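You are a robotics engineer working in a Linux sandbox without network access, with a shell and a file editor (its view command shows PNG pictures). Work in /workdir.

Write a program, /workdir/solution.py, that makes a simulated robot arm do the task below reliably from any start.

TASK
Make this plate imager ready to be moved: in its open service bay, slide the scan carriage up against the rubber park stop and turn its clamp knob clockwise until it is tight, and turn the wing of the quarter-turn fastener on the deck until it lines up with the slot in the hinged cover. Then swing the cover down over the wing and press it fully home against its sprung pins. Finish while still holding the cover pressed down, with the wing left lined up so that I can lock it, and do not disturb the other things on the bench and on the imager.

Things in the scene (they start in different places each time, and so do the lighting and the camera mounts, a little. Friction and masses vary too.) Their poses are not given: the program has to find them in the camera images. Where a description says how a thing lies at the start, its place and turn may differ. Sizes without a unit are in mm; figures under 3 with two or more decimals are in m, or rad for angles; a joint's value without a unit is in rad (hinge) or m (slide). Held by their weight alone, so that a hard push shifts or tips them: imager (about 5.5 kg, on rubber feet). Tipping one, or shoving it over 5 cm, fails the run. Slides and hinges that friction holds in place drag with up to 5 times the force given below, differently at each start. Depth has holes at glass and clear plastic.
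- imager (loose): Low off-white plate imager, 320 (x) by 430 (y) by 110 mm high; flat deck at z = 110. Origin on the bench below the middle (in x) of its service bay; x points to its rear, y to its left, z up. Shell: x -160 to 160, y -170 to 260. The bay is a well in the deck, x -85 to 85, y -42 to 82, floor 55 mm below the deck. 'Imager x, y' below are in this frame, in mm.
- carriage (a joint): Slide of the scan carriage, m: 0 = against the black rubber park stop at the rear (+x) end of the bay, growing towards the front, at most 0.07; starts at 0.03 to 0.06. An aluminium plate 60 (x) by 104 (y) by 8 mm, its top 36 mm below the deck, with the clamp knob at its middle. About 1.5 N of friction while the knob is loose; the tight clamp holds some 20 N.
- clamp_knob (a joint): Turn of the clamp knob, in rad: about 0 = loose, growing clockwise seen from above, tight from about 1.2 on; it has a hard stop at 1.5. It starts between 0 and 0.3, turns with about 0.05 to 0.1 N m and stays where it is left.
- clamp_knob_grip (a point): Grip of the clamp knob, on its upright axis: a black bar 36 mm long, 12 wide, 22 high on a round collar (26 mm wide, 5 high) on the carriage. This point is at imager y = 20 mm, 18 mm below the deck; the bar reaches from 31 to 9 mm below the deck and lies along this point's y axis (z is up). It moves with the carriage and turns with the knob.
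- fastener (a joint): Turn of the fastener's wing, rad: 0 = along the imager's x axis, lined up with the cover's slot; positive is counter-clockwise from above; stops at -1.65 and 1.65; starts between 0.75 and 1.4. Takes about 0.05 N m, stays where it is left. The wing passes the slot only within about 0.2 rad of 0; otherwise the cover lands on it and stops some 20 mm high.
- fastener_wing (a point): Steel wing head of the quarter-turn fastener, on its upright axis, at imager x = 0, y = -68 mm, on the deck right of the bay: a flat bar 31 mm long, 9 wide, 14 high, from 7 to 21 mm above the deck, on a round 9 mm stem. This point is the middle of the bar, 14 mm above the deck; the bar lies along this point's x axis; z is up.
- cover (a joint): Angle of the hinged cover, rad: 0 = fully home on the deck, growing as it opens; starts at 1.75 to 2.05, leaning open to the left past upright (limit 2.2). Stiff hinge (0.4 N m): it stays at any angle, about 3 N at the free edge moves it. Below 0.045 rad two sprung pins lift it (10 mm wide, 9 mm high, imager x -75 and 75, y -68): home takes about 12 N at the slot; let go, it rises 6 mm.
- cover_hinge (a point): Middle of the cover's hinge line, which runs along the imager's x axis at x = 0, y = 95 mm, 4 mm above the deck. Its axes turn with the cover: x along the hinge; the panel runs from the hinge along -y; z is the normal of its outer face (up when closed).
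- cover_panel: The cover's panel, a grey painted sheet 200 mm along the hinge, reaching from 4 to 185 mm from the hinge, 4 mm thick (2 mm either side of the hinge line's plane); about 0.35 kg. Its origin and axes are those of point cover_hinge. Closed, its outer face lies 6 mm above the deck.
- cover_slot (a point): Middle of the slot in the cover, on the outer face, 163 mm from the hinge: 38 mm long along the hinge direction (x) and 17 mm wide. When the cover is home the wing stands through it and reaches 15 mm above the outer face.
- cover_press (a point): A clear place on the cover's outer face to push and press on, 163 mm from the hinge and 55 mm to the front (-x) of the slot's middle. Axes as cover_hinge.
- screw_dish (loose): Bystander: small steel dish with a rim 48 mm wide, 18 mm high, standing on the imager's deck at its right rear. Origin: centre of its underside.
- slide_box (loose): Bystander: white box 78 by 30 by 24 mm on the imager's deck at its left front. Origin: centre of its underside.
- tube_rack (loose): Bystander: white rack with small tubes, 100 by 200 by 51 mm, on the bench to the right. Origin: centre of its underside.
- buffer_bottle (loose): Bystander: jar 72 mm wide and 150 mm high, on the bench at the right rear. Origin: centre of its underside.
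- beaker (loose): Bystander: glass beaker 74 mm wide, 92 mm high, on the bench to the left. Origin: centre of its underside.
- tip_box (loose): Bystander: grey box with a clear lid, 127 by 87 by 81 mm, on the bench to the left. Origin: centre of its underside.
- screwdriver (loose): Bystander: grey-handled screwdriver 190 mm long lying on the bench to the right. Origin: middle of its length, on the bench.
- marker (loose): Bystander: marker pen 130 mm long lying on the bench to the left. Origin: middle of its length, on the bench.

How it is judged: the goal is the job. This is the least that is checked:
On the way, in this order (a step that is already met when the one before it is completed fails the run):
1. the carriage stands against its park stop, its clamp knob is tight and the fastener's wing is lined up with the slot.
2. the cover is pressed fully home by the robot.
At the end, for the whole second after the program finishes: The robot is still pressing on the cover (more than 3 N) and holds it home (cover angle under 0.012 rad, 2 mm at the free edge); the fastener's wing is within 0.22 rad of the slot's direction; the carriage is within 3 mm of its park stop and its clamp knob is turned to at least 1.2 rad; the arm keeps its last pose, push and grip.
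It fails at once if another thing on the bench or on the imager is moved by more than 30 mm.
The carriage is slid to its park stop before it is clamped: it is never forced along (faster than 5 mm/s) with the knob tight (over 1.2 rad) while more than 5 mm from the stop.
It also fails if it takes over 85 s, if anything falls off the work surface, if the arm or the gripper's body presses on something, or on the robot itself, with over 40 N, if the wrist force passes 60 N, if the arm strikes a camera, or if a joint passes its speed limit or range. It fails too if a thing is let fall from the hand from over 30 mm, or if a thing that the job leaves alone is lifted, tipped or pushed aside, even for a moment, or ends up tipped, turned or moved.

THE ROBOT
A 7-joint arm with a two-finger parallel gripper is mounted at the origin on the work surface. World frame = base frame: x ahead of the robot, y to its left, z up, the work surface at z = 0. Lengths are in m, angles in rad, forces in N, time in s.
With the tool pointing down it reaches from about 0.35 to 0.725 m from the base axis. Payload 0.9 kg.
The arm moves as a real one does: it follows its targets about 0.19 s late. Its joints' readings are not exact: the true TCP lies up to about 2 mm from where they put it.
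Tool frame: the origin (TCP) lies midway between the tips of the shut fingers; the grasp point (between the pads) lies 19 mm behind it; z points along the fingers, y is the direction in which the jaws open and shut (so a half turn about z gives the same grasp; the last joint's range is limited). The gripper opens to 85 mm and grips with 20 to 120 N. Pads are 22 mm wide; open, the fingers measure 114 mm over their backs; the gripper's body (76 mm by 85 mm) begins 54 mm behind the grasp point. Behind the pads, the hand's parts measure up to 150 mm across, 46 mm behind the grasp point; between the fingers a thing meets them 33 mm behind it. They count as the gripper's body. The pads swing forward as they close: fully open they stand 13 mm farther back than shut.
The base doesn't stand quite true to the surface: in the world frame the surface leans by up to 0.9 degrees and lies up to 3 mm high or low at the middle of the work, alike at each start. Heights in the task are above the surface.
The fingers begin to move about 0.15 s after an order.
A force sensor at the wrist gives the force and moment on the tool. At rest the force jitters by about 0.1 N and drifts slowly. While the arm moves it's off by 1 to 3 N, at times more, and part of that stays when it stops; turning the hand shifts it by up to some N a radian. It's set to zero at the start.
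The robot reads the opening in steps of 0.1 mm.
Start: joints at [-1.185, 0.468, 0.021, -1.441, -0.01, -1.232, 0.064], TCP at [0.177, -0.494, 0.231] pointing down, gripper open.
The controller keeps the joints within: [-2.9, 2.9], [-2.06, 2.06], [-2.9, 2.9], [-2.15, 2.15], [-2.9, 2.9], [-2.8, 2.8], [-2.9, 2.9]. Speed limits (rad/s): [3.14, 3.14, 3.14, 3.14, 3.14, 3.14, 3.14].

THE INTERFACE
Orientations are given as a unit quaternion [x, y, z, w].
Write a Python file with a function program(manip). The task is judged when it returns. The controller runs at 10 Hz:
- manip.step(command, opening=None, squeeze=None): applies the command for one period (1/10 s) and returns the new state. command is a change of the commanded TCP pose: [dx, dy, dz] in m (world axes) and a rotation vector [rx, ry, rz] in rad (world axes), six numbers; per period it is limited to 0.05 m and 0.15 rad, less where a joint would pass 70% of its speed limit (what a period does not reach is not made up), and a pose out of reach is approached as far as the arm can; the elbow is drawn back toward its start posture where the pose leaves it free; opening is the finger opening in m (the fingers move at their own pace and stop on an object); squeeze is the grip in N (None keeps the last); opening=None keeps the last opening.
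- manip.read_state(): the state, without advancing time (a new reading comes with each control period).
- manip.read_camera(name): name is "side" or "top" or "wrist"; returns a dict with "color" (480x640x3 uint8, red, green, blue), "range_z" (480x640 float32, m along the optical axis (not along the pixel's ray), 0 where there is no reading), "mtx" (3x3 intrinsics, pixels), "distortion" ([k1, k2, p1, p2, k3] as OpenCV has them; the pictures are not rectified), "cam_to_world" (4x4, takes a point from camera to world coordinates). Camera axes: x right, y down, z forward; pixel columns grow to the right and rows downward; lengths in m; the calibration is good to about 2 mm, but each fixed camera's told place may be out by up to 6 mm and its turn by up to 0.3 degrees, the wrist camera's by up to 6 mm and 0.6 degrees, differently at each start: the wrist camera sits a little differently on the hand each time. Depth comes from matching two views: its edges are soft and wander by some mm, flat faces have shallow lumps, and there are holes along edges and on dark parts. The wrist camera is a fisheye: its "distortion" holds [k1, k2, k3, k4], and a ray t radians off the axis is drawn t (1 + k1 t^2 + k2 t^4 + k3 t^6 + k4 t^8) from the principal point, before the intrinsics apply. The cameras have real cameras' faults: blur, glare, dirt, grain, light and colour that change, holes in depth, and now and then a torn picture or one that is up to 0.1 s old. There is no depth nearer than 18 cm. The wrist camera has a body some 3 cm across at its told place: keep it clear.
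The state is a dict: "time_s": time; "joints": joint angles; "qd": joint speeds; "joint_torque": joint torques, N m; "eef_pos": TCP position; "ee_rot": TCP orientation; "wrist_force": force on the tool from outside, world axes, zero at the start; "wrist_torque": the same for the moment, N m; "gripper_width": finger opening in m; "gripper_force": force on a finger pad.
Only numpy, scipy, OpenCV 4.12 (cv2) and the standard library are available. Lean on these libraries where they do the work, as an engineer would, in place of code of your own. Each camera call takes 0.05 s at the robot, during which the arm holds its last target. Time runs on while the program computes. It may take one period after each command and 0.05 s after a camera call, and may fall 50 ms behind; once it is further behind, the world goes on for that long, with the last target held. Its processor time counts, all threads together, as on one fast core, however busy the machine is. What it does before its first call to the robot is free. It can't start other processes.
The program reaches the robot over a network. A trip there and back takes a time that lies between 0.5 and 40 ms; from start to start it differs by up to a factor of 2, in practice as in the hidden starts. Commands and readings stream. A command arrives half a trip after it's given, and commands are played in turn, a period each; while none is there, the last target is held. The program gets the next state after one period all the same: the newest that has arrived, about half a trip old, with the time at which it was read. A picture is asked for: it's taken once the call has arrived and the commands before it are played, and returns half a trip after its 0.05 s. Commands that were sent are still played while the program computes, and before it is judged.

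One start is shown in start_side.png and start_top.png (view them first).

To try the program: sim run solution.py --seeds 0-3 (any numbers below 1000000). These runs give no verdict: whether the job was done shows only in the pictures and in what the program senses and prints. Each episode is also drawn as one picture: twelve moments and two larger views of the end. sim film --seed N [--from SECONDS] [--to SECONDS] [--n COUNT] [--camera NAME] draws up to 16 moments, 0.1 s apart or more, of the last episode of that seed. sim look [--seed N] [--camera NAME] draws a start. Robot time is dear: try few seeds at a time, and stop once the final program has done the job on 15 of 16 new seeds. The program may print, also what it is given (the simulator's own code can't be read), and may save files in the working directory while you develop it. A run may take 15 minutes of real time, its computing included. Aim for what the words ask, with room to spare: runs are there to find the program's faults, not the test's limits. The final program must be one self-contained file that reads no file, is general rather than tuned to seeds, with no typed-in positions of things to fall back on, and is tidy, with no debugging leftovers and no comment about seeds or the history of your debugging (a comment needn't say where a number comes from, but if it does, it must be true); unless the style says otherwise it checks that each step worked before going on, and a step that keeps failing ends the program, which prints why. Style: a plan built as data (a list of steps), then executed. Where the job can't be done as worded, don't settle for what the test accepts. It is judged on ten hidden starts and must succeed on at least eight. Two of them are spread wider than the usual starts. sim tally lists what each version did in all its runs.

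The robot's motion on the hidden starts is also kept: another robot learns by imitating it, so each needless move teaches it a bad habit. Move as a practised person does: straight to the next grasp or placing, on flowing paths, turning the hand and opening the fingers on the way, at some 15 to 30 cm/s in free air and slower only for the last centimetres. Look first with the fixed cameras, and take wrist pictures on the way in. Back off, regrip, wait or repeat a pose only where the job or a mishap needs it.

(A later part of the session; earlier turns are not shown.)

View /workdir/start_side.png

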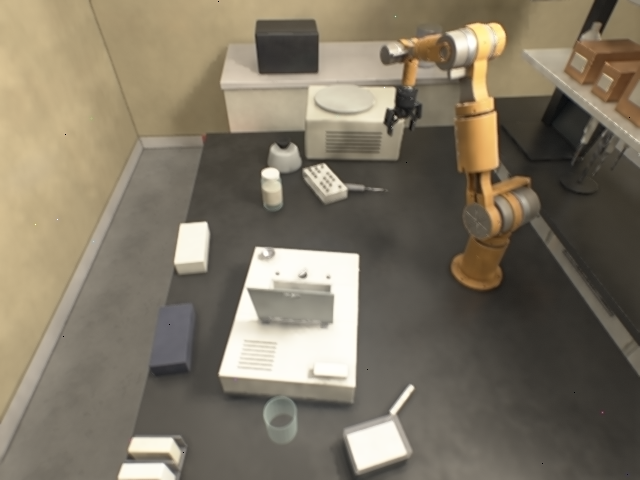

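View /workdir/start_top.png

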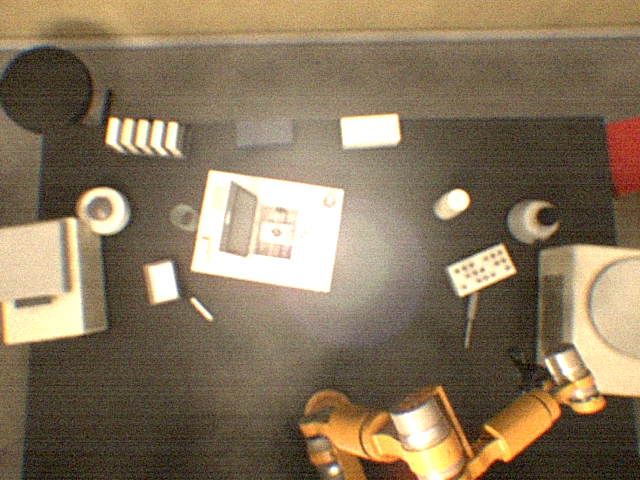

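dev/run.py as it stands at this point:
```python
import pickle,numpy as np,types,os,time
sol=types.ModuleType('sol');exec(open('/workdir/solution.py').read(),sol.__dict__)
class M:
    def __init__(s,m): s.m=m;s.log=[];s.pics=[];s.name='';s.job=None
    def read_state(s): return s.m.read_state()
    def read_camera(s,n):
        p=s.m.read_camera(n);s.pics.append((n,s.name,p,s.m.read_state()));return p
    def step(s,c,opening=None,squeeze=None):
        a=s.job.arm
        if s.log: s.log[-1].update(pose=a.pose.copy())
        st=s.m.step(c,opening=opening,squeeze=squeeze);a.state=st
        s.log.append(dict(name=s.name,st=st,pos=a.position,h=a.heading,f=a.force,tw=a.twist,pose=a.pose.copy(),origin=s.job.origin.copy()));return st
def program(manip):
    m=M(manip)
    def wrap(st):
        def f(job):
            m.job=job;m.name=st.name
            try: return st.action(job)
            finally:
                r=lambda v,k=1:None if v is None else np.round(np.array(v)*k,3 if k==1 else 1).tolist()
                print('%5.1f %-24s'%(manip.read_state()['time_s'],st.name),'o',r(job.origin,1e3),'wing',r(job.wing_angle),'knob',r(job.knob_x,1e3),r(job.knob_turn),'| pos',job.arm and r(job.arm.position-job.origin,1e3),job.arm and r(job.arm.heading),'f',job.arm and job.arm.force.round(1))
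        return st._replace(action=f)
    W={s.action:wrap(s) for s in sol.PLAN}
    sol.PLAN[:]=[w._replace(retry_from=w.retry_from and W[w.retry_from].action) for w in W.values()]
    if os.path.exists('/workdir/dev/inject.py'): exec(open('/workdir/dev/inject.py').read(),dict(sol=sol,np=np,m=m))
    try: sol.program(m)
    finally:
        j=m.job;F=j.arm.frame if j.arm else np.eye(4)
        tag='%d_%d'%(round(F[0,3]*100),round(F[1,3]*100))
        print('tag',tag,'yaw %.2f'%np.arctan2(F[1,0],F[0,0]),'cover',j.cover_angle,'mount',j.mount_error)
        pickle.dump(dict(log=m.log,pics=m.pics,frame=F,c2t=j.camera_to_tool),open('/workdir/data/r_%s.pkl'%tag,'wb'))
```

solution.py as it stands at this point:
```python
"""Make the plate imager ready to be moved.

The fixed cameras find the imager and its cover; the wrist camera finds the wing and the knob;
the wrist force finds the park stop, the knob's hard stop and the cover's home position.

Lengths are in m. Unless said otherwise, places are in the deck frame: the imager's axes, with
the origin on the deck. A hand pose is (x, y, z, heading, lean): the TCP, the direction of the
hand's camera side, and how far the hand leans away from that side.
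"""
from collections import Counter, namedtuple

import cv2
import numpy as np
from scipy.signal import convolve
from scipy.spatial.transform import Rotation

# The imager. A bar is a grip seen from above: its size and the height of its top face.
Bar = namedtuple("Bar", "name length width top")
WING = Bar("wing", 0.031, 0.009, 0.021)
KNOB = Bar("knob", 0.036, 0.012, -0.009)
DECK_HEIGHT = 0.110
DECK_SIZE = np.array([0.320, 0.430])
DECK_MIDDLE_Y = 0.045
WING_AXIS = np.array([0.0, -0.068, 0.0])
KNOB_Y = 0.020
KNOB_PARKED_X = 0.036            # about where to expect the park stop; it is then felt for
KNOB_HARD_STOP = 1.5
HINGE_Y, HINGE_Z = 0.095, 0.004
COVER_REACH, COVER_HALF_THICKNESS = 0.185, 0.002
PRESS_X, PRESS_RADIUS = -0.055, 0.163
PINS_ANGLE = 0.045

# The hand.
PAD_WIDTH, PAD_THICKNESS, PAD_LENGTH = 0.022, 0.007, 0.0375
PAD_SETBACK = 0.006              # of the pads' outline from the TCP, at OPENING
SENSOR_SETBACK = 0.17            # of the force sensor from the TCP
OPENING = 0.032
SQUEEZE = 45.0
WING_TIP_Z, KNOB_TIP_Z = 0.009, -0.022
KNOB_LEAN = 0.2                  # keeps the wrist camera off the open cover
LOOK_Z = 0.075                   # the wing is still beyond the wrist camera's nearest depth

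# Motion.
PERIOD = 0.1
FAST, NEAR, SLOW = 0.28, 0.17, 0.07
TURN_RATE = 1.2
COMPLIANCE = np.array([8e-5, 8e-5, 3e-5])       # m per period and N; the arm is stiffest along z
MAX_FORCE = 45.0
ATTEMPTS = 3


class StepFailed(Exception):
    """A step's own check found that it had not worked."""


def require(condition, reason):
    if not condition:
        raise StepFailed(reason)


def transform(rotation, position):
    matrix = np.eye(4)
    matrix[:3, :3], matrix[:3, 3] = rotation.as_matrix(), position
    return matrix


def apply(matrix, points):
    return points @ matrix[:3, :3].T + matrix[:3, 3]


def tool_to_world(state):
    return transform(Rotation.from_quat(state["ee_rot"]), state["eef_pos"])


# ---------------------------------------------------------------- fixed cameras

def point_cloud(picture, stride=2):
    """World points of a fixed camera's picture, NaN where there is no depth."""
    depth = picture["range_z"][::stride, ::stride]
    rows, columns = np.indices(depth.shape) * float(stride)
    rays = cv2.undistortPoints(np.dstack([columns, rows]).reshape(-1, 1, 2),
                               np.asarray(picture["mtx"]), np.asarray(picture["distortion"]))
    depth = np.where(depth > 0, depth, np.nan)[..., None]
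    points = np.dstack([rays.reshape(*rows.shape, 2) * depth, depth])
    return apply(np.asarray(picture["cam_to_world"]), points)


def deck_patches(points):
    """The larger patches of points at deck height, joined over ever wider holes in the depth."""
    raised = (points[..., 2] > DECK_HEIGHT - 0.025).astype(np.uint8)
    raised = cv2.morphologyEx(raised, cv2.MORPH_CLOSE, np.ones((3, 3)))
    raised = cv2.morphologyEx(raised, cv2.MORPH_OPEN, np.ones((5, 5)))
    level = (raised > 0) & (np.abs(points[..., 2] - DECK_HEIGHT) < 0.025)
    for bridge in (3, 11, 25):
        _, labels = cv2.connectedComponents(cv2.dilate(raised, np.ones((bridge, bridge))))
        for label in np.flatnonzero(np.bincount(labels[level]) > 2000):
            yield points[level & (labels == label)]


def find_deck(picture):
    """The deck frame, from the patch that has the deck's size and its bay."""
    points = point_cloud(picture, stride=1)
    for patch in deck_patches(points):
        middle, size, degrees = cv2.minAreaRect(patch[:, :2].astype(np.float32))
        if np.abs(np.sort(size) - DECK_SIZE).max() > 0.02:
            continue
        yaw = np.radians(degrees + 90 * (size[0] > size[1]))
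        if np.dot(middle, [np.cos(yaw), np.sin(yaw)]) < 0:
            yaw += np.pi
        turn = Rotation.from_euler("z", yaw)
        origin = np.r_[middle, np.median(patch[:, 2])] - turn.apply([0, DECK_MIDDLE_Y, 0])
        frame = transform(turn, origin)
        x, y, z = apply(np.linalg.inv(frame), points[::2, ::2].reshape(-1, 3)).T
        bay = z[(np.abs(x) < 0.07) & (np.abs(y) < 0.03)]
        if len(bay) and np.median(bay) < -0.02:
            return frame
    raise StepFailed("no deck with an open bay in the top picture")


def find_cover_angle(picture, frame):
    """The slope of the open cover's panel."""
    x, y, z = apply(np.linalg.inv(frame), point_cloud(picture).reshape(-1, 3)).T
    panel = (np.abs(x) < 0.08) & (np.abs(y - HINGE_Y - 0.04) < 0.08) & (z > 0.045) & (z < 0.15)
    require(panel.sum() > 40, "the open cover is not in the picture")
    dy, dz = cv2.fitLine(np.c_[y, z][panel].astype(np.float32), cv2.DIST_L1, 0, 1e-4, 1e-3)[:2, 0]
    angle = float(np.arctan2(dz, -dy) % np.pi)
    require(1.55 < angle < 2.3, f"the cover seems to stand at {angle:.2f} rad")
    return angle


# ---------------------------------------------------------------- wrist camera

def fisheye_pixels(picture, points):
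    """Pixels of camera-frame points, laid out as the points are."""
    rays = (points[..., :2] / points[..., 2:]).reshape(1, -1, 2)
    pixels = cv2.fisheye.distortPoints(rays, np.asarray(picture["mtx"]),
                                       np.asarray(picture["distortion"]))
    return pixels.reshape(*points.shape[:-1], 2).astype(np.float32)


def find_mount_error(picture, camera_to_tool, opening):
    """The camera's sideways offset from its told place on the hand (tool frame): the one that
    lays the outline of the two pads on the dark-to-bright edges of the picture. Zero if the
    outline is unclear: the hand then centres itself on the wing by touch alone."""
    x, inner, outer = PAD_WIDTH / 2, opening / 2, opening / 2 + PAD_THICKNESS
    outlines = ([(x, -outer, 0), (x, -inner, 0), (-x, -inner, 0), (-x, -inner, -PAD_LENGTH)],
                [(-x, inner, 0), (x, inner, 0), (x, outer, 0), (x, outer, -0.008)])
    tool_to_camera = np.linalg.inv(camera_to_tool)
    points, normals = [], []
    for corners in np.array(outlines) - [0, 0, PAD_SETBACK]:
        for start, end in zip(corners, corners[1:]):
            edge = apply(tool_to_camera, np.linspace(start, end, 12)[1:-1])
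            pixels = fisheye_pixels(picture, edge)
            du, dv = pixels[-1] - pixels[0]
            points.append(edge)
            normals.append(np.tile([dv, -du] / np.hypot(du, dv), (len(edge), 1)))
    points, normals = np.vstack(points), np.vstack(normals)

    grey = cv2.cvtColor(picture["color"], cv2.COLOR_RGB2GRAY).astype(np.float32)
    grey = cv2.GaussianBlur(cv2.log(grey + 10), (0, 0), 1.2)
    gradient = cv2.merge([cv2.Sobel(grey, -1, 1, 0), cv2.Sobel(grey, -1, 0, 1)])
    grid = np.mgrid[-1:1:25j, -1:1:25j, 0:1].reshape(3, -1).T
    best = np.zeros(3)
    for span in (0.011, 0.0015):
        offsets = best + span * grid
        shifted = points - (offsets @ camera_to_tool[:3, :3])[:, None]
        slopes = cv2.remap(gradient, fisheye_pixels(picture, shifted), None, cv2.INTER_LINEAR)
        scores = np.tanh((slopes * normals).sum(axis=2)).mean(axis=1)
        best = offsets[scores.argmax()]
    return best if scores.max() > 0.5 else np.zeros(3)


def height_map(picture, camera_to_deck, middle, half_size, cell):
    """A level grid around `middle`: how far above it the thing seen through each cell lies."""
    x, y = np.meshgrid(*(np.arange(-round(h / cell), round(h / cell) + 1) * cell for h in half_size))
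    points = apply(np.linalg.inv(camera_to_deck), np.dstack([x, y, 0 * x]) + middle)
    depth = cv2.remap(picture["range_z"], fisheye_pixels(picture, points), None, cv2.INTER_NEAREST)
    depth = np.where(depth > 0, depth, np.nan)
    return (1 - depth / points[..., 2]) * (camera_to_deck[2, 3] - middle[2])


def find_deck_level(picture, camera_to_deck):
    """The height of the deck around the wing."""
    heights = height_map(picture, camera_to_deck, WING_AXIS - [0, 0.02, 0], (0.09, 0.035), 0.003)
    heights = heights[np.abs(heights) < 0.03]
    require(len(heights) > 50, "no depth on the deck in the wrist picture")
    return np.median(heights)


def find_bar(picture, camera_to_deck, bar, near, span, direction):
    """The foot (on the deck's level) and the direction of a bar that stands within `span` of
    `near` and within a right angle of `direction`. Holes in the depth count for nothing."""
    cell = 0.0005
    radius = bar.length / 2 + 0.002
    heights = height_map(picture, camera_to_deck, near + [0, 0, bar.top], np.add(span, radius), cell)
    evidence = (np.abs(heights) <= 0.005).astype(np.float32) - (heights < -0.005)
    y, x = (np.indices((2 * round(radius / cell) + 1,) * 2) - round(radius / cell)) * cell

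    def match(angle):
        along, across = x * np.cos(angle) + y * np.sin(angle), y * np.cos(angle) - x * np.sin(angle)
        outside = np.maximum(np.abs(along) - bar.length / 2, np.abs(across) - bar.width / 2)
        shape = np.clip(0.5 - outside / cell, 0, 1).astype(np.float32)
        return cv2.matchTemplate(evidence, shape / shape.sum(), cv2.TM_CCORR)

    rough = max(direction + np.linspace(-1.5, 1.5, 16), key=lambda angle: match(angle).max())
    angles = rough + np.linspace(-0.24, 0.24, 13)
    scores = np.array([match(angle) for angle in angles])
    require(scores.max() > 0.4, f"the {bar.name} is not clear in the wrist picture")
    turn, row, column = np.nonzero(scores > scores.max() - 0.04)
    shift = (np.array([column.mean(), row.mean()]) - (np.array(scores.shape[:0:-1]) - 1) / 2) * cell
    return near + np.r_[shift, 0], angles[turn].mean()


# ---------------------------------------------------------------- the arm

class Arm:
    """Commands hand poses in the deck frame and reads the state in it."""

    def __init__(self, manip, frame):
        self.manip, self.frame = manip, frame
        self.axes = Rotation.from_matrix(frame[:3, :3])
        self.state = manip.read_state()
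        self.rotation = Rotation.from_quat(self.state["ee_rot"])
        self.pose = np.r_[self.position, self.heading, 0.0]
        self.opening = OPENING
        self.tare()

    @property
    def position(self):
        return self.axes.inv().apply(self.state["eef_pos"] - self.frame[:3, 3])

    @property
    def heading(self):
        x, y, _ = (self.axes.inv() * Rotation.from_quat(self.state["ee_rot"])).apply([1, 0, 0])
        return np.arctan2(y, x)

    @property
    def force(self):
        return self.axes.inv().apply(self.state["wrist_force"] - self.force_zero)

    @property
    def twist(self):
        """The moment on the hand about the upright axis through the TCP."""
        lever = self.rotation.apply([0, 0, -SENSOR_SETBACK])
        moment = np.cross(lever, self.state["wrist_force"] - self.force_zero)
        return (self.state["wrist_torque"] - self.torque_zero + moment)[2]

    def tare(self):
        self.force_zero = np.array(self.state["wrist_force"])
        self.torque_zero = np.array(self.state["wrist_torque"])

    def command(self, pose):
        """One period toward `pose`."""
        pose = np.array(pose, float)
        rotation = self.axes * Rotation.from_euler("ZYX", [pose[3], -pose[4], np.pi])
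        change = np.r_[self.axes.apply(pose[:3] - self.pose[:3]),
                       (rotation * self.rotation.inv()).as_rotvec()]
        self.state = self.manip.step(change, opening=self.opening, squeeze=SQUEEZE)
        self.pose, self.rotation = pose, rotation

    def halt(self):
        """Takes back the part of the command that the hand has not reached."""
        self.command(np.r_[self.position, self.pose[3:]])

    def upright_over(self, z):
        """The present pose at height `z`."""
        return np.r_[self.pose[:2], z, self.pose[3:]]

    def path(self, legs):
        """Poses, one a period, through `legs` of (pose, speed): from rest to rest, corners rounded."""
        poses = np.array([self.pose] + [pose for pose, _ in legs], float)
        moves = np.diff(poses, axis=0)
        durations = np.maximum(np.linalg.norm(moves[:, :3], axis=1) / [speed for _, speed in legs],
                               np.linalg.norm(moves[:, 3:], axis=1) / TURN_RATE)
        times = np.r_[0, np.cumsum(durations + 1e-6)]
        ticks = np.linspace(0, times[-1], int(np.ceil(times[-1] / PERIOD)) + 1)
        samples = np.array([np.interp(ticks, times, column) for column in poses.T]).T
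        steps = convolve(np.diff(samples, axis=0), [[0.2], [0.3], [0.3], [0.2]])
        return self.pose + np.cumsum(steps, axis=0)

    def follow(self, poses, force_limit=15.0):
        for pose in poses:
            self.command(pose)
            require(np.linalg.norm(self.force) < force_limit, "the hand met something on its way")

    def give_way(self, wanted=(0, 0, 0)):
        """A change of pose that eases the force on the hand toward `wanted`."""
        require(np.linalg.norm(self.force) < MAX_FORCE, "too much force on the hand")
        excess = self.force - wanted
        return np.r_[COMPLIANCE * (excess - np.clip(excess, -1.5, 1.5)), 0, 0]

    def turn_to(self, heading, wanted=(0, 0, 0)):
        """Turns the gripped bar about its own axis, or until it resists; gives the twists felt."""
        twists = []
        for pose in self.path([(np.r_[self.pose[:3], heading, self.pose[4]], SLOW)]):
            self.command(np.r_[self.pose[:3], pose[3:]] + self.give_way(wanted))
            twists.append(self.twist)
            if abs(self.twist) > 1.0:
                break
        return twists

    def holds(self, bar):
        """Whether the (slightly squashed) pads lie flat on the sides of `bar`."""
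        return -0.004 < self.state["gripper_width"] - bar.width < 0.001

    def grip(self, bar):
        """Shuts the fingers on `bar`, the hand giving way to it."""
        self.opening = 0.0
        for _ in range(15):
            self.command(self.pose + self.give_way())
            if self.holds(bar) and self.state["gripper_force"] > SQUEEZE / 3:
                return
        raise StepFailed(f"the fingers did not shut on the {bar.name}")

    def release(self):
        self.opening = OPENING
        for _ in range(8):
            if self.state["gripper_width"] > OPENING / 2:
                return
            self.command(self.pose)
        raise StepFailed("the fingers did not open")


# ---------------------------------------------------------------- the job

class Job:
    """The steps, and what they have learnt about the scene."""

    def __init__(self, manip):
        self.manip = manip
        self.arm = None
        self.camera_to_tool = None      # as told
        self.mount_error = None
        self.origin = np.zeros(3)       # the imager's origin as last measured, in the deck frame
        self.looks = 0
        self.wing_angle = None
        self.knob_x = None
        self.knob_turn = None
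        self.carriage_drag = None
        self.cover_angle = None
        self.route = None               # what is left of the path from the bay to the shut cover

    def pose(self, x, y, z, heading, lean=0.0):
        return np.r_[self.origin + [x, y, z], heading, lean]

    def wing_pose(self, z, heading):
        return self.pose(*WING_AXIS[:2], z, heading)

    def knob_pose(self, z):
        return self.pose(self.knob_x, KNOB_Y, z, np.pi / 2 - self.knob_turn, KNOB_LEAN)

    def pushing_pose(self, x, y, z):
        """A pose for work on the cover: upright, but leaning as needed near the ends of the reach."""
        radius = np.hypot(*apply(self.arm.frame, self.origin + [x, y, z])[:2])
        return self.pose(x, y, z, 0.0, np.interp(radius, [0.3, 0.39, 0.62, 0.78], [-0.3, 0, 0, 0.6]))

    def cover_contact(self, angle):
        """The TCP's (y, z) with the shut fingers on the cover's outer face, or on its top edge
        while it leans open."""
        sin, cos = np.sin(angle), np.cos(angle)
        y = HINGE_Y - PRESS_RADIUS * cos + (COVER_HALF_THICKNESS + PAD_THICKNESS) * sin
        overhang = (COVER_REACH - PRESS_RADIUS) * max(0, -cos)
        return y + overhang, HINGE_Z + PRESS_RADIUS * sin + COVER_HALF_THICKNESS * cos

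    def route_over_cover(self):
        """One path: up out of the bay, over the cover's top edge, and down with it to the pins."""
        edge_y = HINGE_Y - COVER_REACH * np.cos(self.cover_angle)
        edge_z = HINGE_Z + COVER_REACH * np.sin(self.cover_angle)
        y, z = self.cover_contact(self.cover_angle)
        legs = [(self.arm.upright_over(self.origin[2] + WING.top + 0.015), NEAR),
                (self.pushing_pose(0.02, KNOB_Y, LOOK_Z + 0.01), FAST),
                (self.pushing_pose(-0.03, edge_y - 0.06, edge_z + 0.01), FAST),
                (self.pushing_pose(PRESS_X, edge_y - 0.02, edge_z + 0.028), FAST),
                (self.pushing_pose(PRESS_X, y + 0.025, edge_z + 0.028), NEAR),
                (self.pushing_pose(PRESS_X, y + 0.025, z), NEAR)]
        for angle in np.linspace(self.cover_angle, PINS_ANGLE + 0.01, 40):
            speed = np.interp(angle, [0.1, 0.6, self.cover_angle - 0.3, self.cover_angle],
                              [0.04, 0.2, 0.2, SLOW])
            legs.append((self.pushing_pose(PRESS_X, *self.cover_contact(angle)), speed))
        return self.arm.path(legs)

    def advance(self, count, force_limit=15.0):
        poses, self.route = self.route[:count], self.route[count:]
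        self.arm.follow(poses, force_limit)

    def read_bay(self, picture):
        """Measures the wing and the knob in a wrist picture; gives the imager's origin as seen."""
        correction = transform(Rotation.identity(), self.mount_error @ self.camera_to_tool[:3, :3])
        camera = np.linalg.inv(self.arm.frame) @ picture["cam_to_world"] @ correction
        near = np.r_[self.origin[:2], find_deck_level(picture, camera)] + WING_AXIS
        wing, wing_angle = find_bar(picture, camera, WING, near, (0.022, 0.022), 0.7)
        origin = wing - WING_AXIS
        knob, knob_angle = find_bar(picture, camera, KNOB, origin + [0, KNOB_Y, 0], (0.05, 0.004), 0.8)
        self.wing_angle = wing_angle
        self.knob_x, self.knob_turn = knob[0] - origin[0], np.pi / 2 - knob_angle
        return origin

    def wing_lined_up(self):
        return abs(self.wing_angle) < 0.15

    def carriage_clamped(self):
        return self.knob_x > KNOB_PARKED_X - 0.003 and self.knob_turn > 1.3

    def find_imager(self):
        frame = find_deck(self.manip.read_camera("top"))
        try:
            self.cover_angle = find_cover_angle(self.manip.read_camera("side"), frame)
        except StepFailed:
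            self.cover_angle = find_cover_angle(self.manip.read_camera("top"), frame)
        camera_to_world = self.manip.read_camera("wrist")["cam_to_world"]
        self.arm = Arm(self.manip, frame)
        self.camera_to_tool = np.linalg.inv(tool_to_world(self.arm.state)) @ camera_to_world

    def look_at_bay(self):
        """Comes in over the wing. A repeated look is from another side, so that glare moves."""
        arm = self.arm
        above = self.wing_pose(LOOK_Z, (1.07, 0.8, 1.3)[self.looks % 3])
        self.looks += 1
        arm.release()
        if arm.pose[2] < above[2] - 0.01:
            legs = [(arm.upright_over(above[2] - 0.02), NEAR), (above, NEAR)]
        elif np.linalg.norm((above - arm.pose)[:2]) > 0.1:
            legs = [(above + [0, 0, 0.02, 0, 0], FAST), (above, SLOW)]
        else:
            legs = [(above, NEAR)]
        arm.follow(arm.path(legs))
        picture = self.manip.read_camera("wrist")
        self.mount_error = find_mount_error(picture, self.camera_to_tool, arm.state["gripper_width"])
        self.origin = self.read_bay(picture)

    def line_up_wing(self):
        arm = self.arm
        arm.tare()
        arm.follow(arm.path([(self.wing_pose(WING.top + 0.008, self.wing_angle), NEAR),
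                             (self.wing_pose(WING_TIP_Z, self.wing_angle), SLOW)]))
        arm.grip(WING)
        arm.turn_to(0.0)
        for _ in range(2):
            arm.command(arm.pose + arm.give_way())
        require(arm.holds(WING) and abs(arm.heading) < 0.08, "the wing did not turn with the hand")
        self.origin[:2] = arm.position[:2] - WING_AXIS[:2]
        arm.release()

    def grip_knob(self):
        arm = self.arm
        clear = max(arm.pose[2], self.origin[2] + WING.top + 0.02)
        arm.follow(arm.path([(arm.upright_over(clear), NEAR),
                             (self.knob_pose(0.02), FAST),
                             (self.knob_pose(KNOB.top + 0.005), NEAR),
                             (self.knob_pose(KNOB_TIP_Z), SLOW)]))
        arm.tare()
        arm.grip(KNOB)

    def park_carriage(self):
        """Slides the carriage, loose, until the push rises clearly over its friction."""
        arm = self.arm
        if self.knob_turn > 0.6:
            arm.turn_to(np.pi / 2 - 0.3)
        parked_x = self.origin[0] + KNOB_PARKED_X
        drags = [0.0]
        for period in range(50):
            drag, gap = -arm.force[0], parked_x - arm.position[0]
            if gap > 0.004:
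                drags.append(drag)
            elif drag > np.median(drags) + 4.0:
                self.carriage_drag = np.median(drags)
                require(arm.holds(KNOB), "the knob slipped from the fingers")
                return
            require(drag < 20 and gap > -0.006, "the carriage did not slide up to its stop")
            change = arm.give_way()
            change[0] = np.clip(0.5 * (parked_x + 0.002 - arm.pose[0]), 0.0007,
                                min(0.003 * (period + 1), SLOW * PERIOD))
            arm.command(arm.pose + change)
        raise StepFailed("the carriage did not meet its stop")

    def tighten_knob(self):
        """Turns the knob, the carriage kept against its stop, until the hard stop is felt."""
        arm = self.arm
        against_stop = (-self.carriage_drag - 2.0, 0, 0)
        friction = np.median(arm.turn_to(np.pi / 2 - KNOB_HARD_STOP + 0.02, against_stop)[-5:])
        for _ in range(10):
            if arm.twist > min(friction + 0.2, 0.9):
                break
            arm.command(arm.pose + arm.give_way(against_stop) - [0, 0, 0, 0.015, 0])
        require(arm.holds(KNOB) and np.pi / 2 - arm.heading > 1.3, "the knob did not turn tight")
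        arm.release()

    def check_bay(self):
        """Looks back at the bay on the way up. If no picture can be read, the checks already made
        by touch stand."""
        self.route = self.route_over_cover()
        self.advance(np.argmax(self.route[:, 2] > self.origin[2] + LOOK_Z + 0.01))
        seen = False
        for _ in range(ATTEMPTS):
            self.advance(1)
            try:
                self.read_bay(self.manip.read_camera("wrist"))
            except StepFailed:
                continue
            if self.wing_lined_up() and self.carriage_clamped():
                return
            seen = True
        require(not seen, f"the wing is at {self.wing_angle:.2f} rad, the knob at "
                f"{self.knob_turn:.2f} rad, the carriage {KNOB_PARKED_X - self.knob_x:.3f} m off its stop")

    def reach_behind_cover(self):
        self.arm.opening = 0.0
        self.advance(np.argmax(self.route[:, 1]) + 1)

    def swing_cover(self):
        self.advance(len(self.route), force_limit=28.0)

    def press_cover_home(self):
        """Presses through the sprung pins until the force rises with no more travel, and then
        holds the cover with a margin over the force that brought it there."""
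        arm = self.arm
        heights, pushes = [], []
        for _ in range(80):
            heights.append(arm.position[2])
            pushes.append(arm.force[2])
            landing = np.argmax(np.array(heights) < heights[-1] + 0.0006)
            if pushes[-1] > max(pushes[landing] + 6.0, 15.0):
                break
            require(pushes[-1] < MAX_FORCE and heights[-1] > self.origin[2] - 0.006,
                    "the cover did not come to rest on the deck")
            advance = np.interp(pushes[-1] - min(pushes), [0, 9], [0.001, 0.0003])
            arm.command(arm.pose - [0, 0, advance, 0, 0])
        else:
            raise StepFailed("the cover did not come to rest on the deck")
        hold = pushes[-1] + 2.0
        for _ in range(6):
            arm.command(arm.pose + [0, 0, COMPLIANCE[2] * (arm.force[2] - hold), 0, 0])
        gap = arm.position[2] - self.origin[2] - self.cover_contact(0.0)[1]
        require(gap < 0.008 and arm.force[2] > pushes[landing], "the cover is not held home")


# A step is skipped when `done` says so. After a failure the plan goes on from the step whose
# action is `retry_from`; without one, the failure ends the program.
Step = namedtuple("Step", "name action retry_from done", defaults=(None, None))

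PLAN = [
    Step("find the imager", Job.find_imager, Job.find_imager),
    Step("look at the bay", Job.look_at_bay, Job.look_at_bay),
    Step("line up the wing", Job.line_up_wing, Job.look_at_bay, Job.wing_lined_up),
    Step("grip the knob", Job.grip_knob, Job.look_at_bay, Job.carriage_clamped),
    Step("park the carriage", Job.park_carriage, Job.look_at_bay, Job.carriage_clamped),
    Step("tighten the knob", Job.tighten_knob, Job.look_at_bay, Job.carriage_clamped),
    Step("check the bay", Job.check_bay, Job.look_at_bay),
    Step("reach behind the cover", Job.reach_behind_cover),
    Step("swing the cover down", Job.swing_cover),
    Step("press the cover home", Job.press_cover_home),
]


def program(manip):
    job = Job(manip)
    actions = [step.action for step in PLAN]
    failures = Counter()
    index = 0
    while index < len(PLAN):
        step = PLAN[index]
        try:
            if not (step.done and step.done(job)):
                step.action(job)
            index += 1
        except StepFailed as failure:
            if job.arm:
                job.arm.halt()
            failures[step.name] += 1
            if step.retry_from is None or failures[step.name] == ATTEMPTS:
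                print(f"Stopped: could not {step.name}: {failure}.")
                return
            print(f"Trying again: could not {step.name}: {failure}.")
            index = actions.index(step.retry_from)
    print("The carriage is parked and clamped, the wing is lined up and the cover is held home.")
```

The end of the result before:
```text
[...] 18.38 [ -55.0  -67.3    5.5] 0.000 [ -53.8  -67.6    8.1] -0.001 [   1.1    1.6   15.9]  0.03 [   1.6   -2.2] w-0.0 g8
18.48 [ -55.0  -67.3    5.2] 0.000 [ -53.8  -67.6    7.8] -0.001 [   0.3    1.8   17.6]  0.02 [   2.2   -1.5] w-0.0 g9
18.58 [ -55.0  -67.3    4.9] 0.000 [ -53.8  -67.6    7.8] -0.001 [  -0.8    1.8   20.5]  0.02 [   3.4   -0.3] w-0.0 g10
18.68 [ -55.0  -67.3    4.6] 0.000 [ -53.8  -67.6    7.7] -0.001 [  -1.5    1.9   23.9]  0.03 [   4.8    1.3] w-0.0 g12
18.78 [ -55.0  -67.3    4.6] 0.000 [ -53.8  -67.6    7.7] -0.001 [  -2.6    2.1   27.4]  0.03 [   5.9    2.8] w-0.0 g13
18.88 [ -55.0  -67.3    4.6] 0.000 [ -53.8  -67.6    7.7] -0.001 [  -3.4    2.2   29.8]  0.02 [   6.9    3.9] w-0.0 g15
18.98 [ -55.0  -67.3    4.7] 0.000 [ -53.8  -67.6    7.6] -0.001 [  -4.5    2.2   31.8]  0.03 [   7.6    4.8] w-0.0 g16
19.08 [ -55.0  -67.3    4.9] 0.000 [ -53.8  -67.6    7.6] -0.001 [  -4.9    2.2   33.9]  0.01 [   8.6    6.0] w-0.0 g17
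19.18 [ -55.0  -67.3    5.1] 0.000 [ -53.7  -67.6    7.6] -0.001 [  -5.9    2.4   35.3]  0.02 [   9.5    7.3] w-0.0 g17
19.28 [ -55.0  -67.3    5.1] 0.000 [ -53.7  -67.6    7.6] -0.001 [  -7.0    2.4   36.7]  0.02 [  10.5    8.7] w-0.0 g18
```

```bash
cd /workdir; python3 - <<'E'
s=open('solution.py').read()
def rep(a,b):
    global s
    assert s.count(a)==1,a
    s=s.replace(a,b)
rep("KNOB_PARKED_X = 0.036 ","KNOB_PARKED_X = 0.037 ")
rep("        self.carriage_drag = None\n","        self.parked_x = KNOB_PARKED_X\n        self.carriage_drag = None\n")
rep("self.knob_x > KNOB_PARKED_X - 0.003","self.knob_x > self.parked_x - 0.0025")
rep("{KNOB_PARKED_X - self.knob_x:.3f}","{self.parked_x - self.knob_x:.3f}")
rep("        parked_x = self.origin[0] + KNOB_PARKED_X\n","        expected = self.origin[0] + KNOB_PARKED_X\n")
rep("parked_x - arm.position[0]\n            if gap > 0.004:","expected - arm.position[0]\n            if gap > 0.005:")
rep("(parked_x + 0.002 - arm.pose[0]), 0.0007","(expected + 0.003 - arm.pose[0]), 0.0008")
rep("""                self.carriage_drag = np.median(drags)
                require(arm.holds(KNOB), "the knob slipped from the fingers")
""","""                require(arm.holds(KNOB), "the knob slipped from the fingers")
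                self.parked_x, self.carriage_drag = KNOB_PARKED_X - gap, np.median(drags)
""")
a=s.index("    def press_cover_home");b=s.index("# A step is skipped")
s=s[:a]+'''    def press_cover_home(self):
        """Presses through the sprung pins until the force rises with no more travel."""
        arm = self.arm
        heights, pushes = [], []
        for _ in range(60):
            heights.append(arm.position[2] - self.origin[2] - self.cover_contact(0.0)[1])
            pushes.append(arm.force[2])
            self.home_force = pushes[np.argmax(np.array(heights) < heights[-1] + 0.0005)]
            if pushes[-1] > max(self.home_force + 5.0, 15.0):
                require(heights[-1] < 0.008, f"it stopped {heights[-1]:.3f} m high")
                return
            require(pushes[-1] < MAX_FORCE, "too much force on the hand")
            advance = np.interp(pushes[-1] - min(pushes), [2, 9], [0.0012, 0.0004])
            arm.command(arm.pose - [0, 0, advance, 0, 0])
        raise StepFailed("it did not come to rest on the deck")

    def hold_cover(self):
        """Settles on a steady push, with a margin over the one that brought the cover home."""
        arm = self.arm
        wanted = self.home_force + HOLD_MARGIN
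        errors = []
        arm.command(arm.pose + [0, 0, 0.0005, 0, 0])
        for _ in range(30):
            errors.append(arm.force[2] - wanted)
            if len(errors) >= 4 and np.abs(errors[-4:]).max() < 3.0 and np.ptp(errors[-4:]) < 1.5:
                return
            arm.command(arm.pose + [0, 0, COMPLIANCE[2] * errors[-1], 0, 0])
        require(arm.force[2] > self.home_force, "the push on it did not settle")


'''+s[b:]
rep("        self.route = None ","        self.home_force = None\n        self.route = None ")
rep("MAX_FORCE = 45.0\n","MAX_FORCE = 45.0\nHOLD_MARGIN = 8.0\n")
rep('''Job.press_cover_home),
''','''Job.press_cover_home),
    Step("hold the cover home", Job.hold_cover),
''')
open('solution.py','w').write(s)
s=open('dev/run.py').read()
s=s.replace("    try: sol.program(m)\n","""    try:
        sol.program(m);m.name='after';a=m.job.arm;o=[]
        for i in range(15): a.command(a.pose);o.append((a.force[2],(a.position[2]-m.job.origin[2])*1e3))
        print('after F',np.round(o,1)[::2,0],'z',np.round(o,1)[[0,-1],1],'homeF',m.job.home_force,'drag',m.job.carriage_drag)
""")
open('dev/run.py','w').write(s)
E
sim run dev/run.py --seeds 3-6
```

```text
seed 3: ran (23.87 s, 0.07 s of it while the program computed)
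  peaks (forces smoothed over 0.04 s; joint_speed as a share of its limit): {'wrist_N': 36.11, 'joint_speed': 0.36}
  printed:
      0.3 find the imager          o [0.0, 0.0, 0.0] wing None knob None None | pos [-469.8, -460.7, 120.2] -1.352 f [0. 0. 0.]
      3.2 look at the bay          o [-1.0, 5.0, 2.0] wing 1.019 knob 5.9 0.115 | pos [-1.2, -73.4, 80.2] 1.065 f [-1.   0.1 -0.9]
      6.2 line up the wing         o [-0.5, 4.0, 2.0] wing 1.019 knob 5.9 0.115 | pos [-0.4, -67.2, 9.1] -0.0 f [ 0.5 -0.2  0.7]
      8.8 grip the knob            o [-0.5, 4.0, 2.0] wing 1.019 knob 5.9 0.115 | pos [4.9, 20.0, -21.2] 1.455 f [-1.9  0.4  9.7]
     10.3 park the carriage        o [-0.5, 4.0, 2.0] wing 1.019 knob 5.9 0.115 | pos [37.8, 19.9, -21.2] 1.454 f [-11.7  -0.3   6.4]
     12.6 tighten the knob         o [-0.5, 4.0, 2.0] wing 1.019 knob 5.9 0.115 | pos [42.0, 19.7, -20.7] 0.018 f [ 0.2  0.8 -0.6]
     13.3 check the bay            o [-0.5, 4.0, 2.0] wing 0.019 knob 37.8 1.527 | pos [35.5, 21.1, 45.4] 0.011 f [-0.6  0.  -1.5]
     14.4 reach behind the cover   o [-0.5, 4.0, 2.0] wing 0.019 knob 37.8 1.527 | pos [-53.1, 156.1, 208.8] -0.003 f [ 0.2  1.5 -0.1]
     17.3 swing the cover down     o [-0.5, 4.0, 2.0] wing 0.019 knob 37.8 1.527 | pos [-54.2, -65.8, 20.1] 0.001 f [0.8 5.5 3.2]
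     19.2 press the cover home     o [-0.5, 4.0, 2.0] wing 0.019 knob 37.8 1.527 | pos [-54.5, -67.7, 4.5] 0.0 f [-2.7  7.1 21.4]
     21.0 hold the cover home      o [-0.5, 4.0, 2.0] wing 0.019 knob 37.8 1.527 | pos [-54.4, -67.8, 4.5] 0.0 f [-4.5  7.8 22.8]
    The carriage is parked and clamped, the wing is lined up and the cover is held home.
    after F [23.2 22.5 22.5 22.7 22.7 22.4 22.5 22.6] z [4.5 4.5] homeF 15.075324510721792 drag 7.105261948880385
    tag 59_2 yaw 0.12 cover 1.8115431070327759 mount [0.000125   0.00116667 0.        ]
seed 4: ran (22.86 s, 0.07 s of it while the program computed)
  peaks (forces smoothed over 0.04 s; joint_speed as a share of its limit): {'wrist_N': 37.1, 'joint_speed': 0.36}
  printed:
      0.3 find the imager          o [0.0, 0.0, 0.0] wing None knob None None | pos [-62.7, -556.2, 132.1] -0.638 f [0. 0. 0.]
      2.8 look at the bay          o [3.1, 0.8, 7.7] wing 1.237 knob -9.9 0.112 | pos [-4.2, -69.9, 73.8] 1.066 f [0.4 1.  0.3]
      6.0 line up the wing         o [4.7, -1.2, 7.7] wing 1.237 knob -9.9 0.112 | pos [-1.0, -65.7, 8.8] 0.0 f [-0.7 -0.5 -0.9]
      8.6 grip the knob            o [4.7, -1.2, 7.7] wing 1.237 knob -9.9 0.112 | pos [-10.5, 19.7, -21.2] 1.459 f [-1.6 -0.1  7.3]
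     10.2 park the carriage        o [4.7, -1.2, 7.7] wing 1.237 knob -9.9 0.112 | pos [37.5, 19.4, -21.1] 1.46 f [-11.1   1.9   4. ]
     12.5 tighten the knob         o [4.7, -1.2, 7.7] wing 1.237 knob -9.9 0.112 | pos [40.3, 18.4, -20.3] 0.019 f [-1.  -0.5  0.4]
     13.2 check the bay            o [4.7, -1.2, 7.7] wing 0.027 knob 38.1 1.483 | pos [33.6, 20.8, 45.0] 0.009 f [-0.2 -0.7 -1.3]
     14.3 reach behind the cover   o [4.7, -1.2, 7.7] wing 0.027 knob 38.1 1.483 | pos [-52.5, 155.3, 208.9] -0.003 f [-1.7 -0.7  0.3]
     17.2 swing the cover down     o [4.7, -1.2, 7.7] wing 0.027 knob 38.1 1.483 | pos [-54.2, -66.9, 19.5] -0.0 f [1.  3.4 4.1]
     18.4 press the cover home     o [4.7, -1.2, 7.7] wing 0.027 knob 38.1 1.483 | pos [-54.1, -67.3, 11.0] -0.001 f [-4.   1.3 22.6]
     20.0 hold the cover home      o [4.7, -1.2, 7.7] wing 0.027 knob 38.1 1.483 | pos [-54.1, -67.3, 11.0] -0.001 f [-4.7  1.2 22.6]
    The carriage is parked and clamped, the wing is lined up and the cover is held home.
    after F [22.6 22.8 22.4 22.4 22.3 22.4 22.1 22.1] z [11. 11.] homeF 15.643031384753767 drag 5.502050214128135
    tag 54_-7 yaw -0.59 cover 1.8063257932662964 mount [0. 0. 0.]
seed 5: ran (23.05 s, 0.07 s of it while the program computed)
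  peaks (forces smoothed over 0.04 s; joint_speed as a share of its limit): {'wrist_N': 39.31, 'joint_speed': 0.36}
  printed:
      0.3 find the imager          o [0.0, 0.0, 0.0] wing None knob None None | pos [-375.1, -491.7, 122.6] -1.284 f [0. 0. 0.]
      3.1 look at the bay          o [1.8, 0.6, -0.1] wing 1.009 knob 6.5 0.109 | pos [-3.8, -69.1, 82.5] 1.064 f [ 0.6 -1.2  0.1]
      6.1 line up the wing         o [1.1, 0.7, -0.1] wing 1.009 knob 6.5 0.109 | pos [0.2, -68.0, 9.4] -0.0 f [-0.3  0.7 -0.4]
      8.7 grip the knob            o [1.1, 0.7, -0.1] wing 1.009 knob 6.5 0.109 | pos [6.3, 19.9, -21.1] 1.462 f [ 0.4 -0.5  8.3]
     10.3 park the carriage        o [1.1, 0.7, -0.1] wing 1.009 knob 6.5 0.109 | pos [38.3, 20.0, -21.2] 1.461 f [-11.3  -0.6   6.6]
     12.6 tighten the knob         o [1.1, 0.7, -0.1] wing 1.009 knob 6.5 0.109 | pos [42.0, 19.3, -20.4] 0.018 f [-0.7  0.5  0.6]
     13.4 check the bay            o [1.1, 0.7, -0.1] wing 0.008 knob 37.5 1.513 | pos [36.8, 20.9, 40.9] 0.011 f [-0.5  1.5 -0.8]
     14.5 reach behind the cover   o [1.1, 0.7, -0.1] wing 0.008 knob 37.5 1.513 | pos [-53.7, 146.2, 211.3] -0.004 f [-1.4  1.1  0.6]
     17.4 swing the cover down     o [1.1, 0.7, -0.1] wing 0.008 knob 37.5 1.513 | pos [-54.3, -66.6, 19.8] -0.0 f [0.7 4.7 4.3]
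     18.7 press the cover home     o [1.1, 0.7, -0.1] wing 0.008 knob 37.5 1.513 | pos [-54.3, -67.2, 9.0] 0.0 f [-3.4  6.2 20.9]
     20.2 hold the cover home      o [1.1, 0.7, -0.1] wing 0.008 knob 37.5 1.513 | pos [-54.3, -67.2, 9.0] 0.0 f [-4.7  6.5 22.8]
    The carriage is parked and clamped, the wing is lined up and the cover is held home.
    after F [22.7 22.3 22.2 22.4 22.1 22.  21.8 21.7] z [9. 9.] homeF 15.324589963579141 drag 5.927973987967363
    tag 52_2 yaw 0.06 cover 1.7726339101791382 mount [-0.00575  0.       0.     ]
seed 6: ran (24.67 s, 0.06 s of it while the program computed)
  peaks (forces smoothed over 0.04 s; joint_speed as a share of its limit): {'wrist_N': 34.9, 'joint_speed': 0.34}
  printed:
      0.3 find the imager          o [0.0, 0.0, 0.0] wing None knob None None | pos [-622.2, -371.8, 124.2] -1.692 f [0. 0. 0.]
      3.5 look at the bay          o [2.9, 1.1, 7.2] wing 1.292 knob -4.8 0.09 | pos [-5.4, -69.3, 75.0] 1.065 f [-1.5 -0.8 -0.1]
      6.7 line up the wing         o [4.3, -1.0, 7.2] wing 1.292 knob -4.8 0.09 | pos [-0.7, -66.3, 8.8] -0.001 f [-0.2  0.6 -0.6]
      9.3 grip the knob            o [4.3, -1.0, 7.2] wing 1.292 knob -4.8 0.09 | pos [-6.0, 20.1, -21.1] 1.481 f [-1.7 -0.3  8.8]
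     10.7 park the carriage        o [4.3, -1.0, 7.2] wing 1.292 knob -4.8 0.09 | pos [36.1, 19.9, -21.2] 1.48 f [-10.9   0.4   6.2]
     13.1 tighten the knob         o [4.3, -1.0, 7.2] wing 1.292 knob -4.8 0.09 | pos [40.3, 19.6, -21.1] 0.003 f [ 0.1  0.7 -0.9]
     13.8 check the bay            o [4.3, -1.0, 7.2] wing 0.035 knob 38.5 1.517 | pos [33.5, 21.2, 44.7] 0.001 f [1.  1.5 0.8]
     14.9 reach behind the cover   o [4.3, -1.0, 7.2] wing 0.035 knob 38.5 1.517 | pos [-53.0, 186.1, 196.7] -0.004 f [-0.6  1.4 -0. ]
     18.1 swing the cover down     o [4.3, -1.0, 7.2] wing 0.035 knob 38.5 1.517 | pos [-55.1, -66.8, 18.9] -0.0 f [-0.1  4.4  1.7]
     20.1 press the cover home     o [4.3, -1.0, 7.2] wing 0.035 knob 38.5 1.517 | pos [-55.1, -67.9, 2.8] -0.0 f [-4.9  6.5 19.6]
     21.9 hold the cover home      o [4.3, -1.0, 7.2] wing 0.035 knob 38.5 1.517 | pos [-55.0, -67.9, 2.7] -0.0 f [-6.8  7.2 22.2]
    The carriage is parked and clamped, the wing is lined up and the cover is held home.
    after F [21.9 22.  22.  21.4 21.7 21.7 21.4 21.5] z [2.7 2.7] homeF 13.894070542348409 drag 5.871533644384795
    tag 57_12 yaw 0.46 cover 2.0089566707611084 mount [ 0.00158333 -0.00025     0.        ]
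seed 3 drawn, picture: /workdir/pics/film_16_3.png
seed 4 drawn, picture: /workdir/pics/film_16_4.png
seed 5 drawn, picture: /workdir/pics/film_16_5.png
seed 6 drawn, picture: /workdir/pics/film_16_6.png
4 run
```

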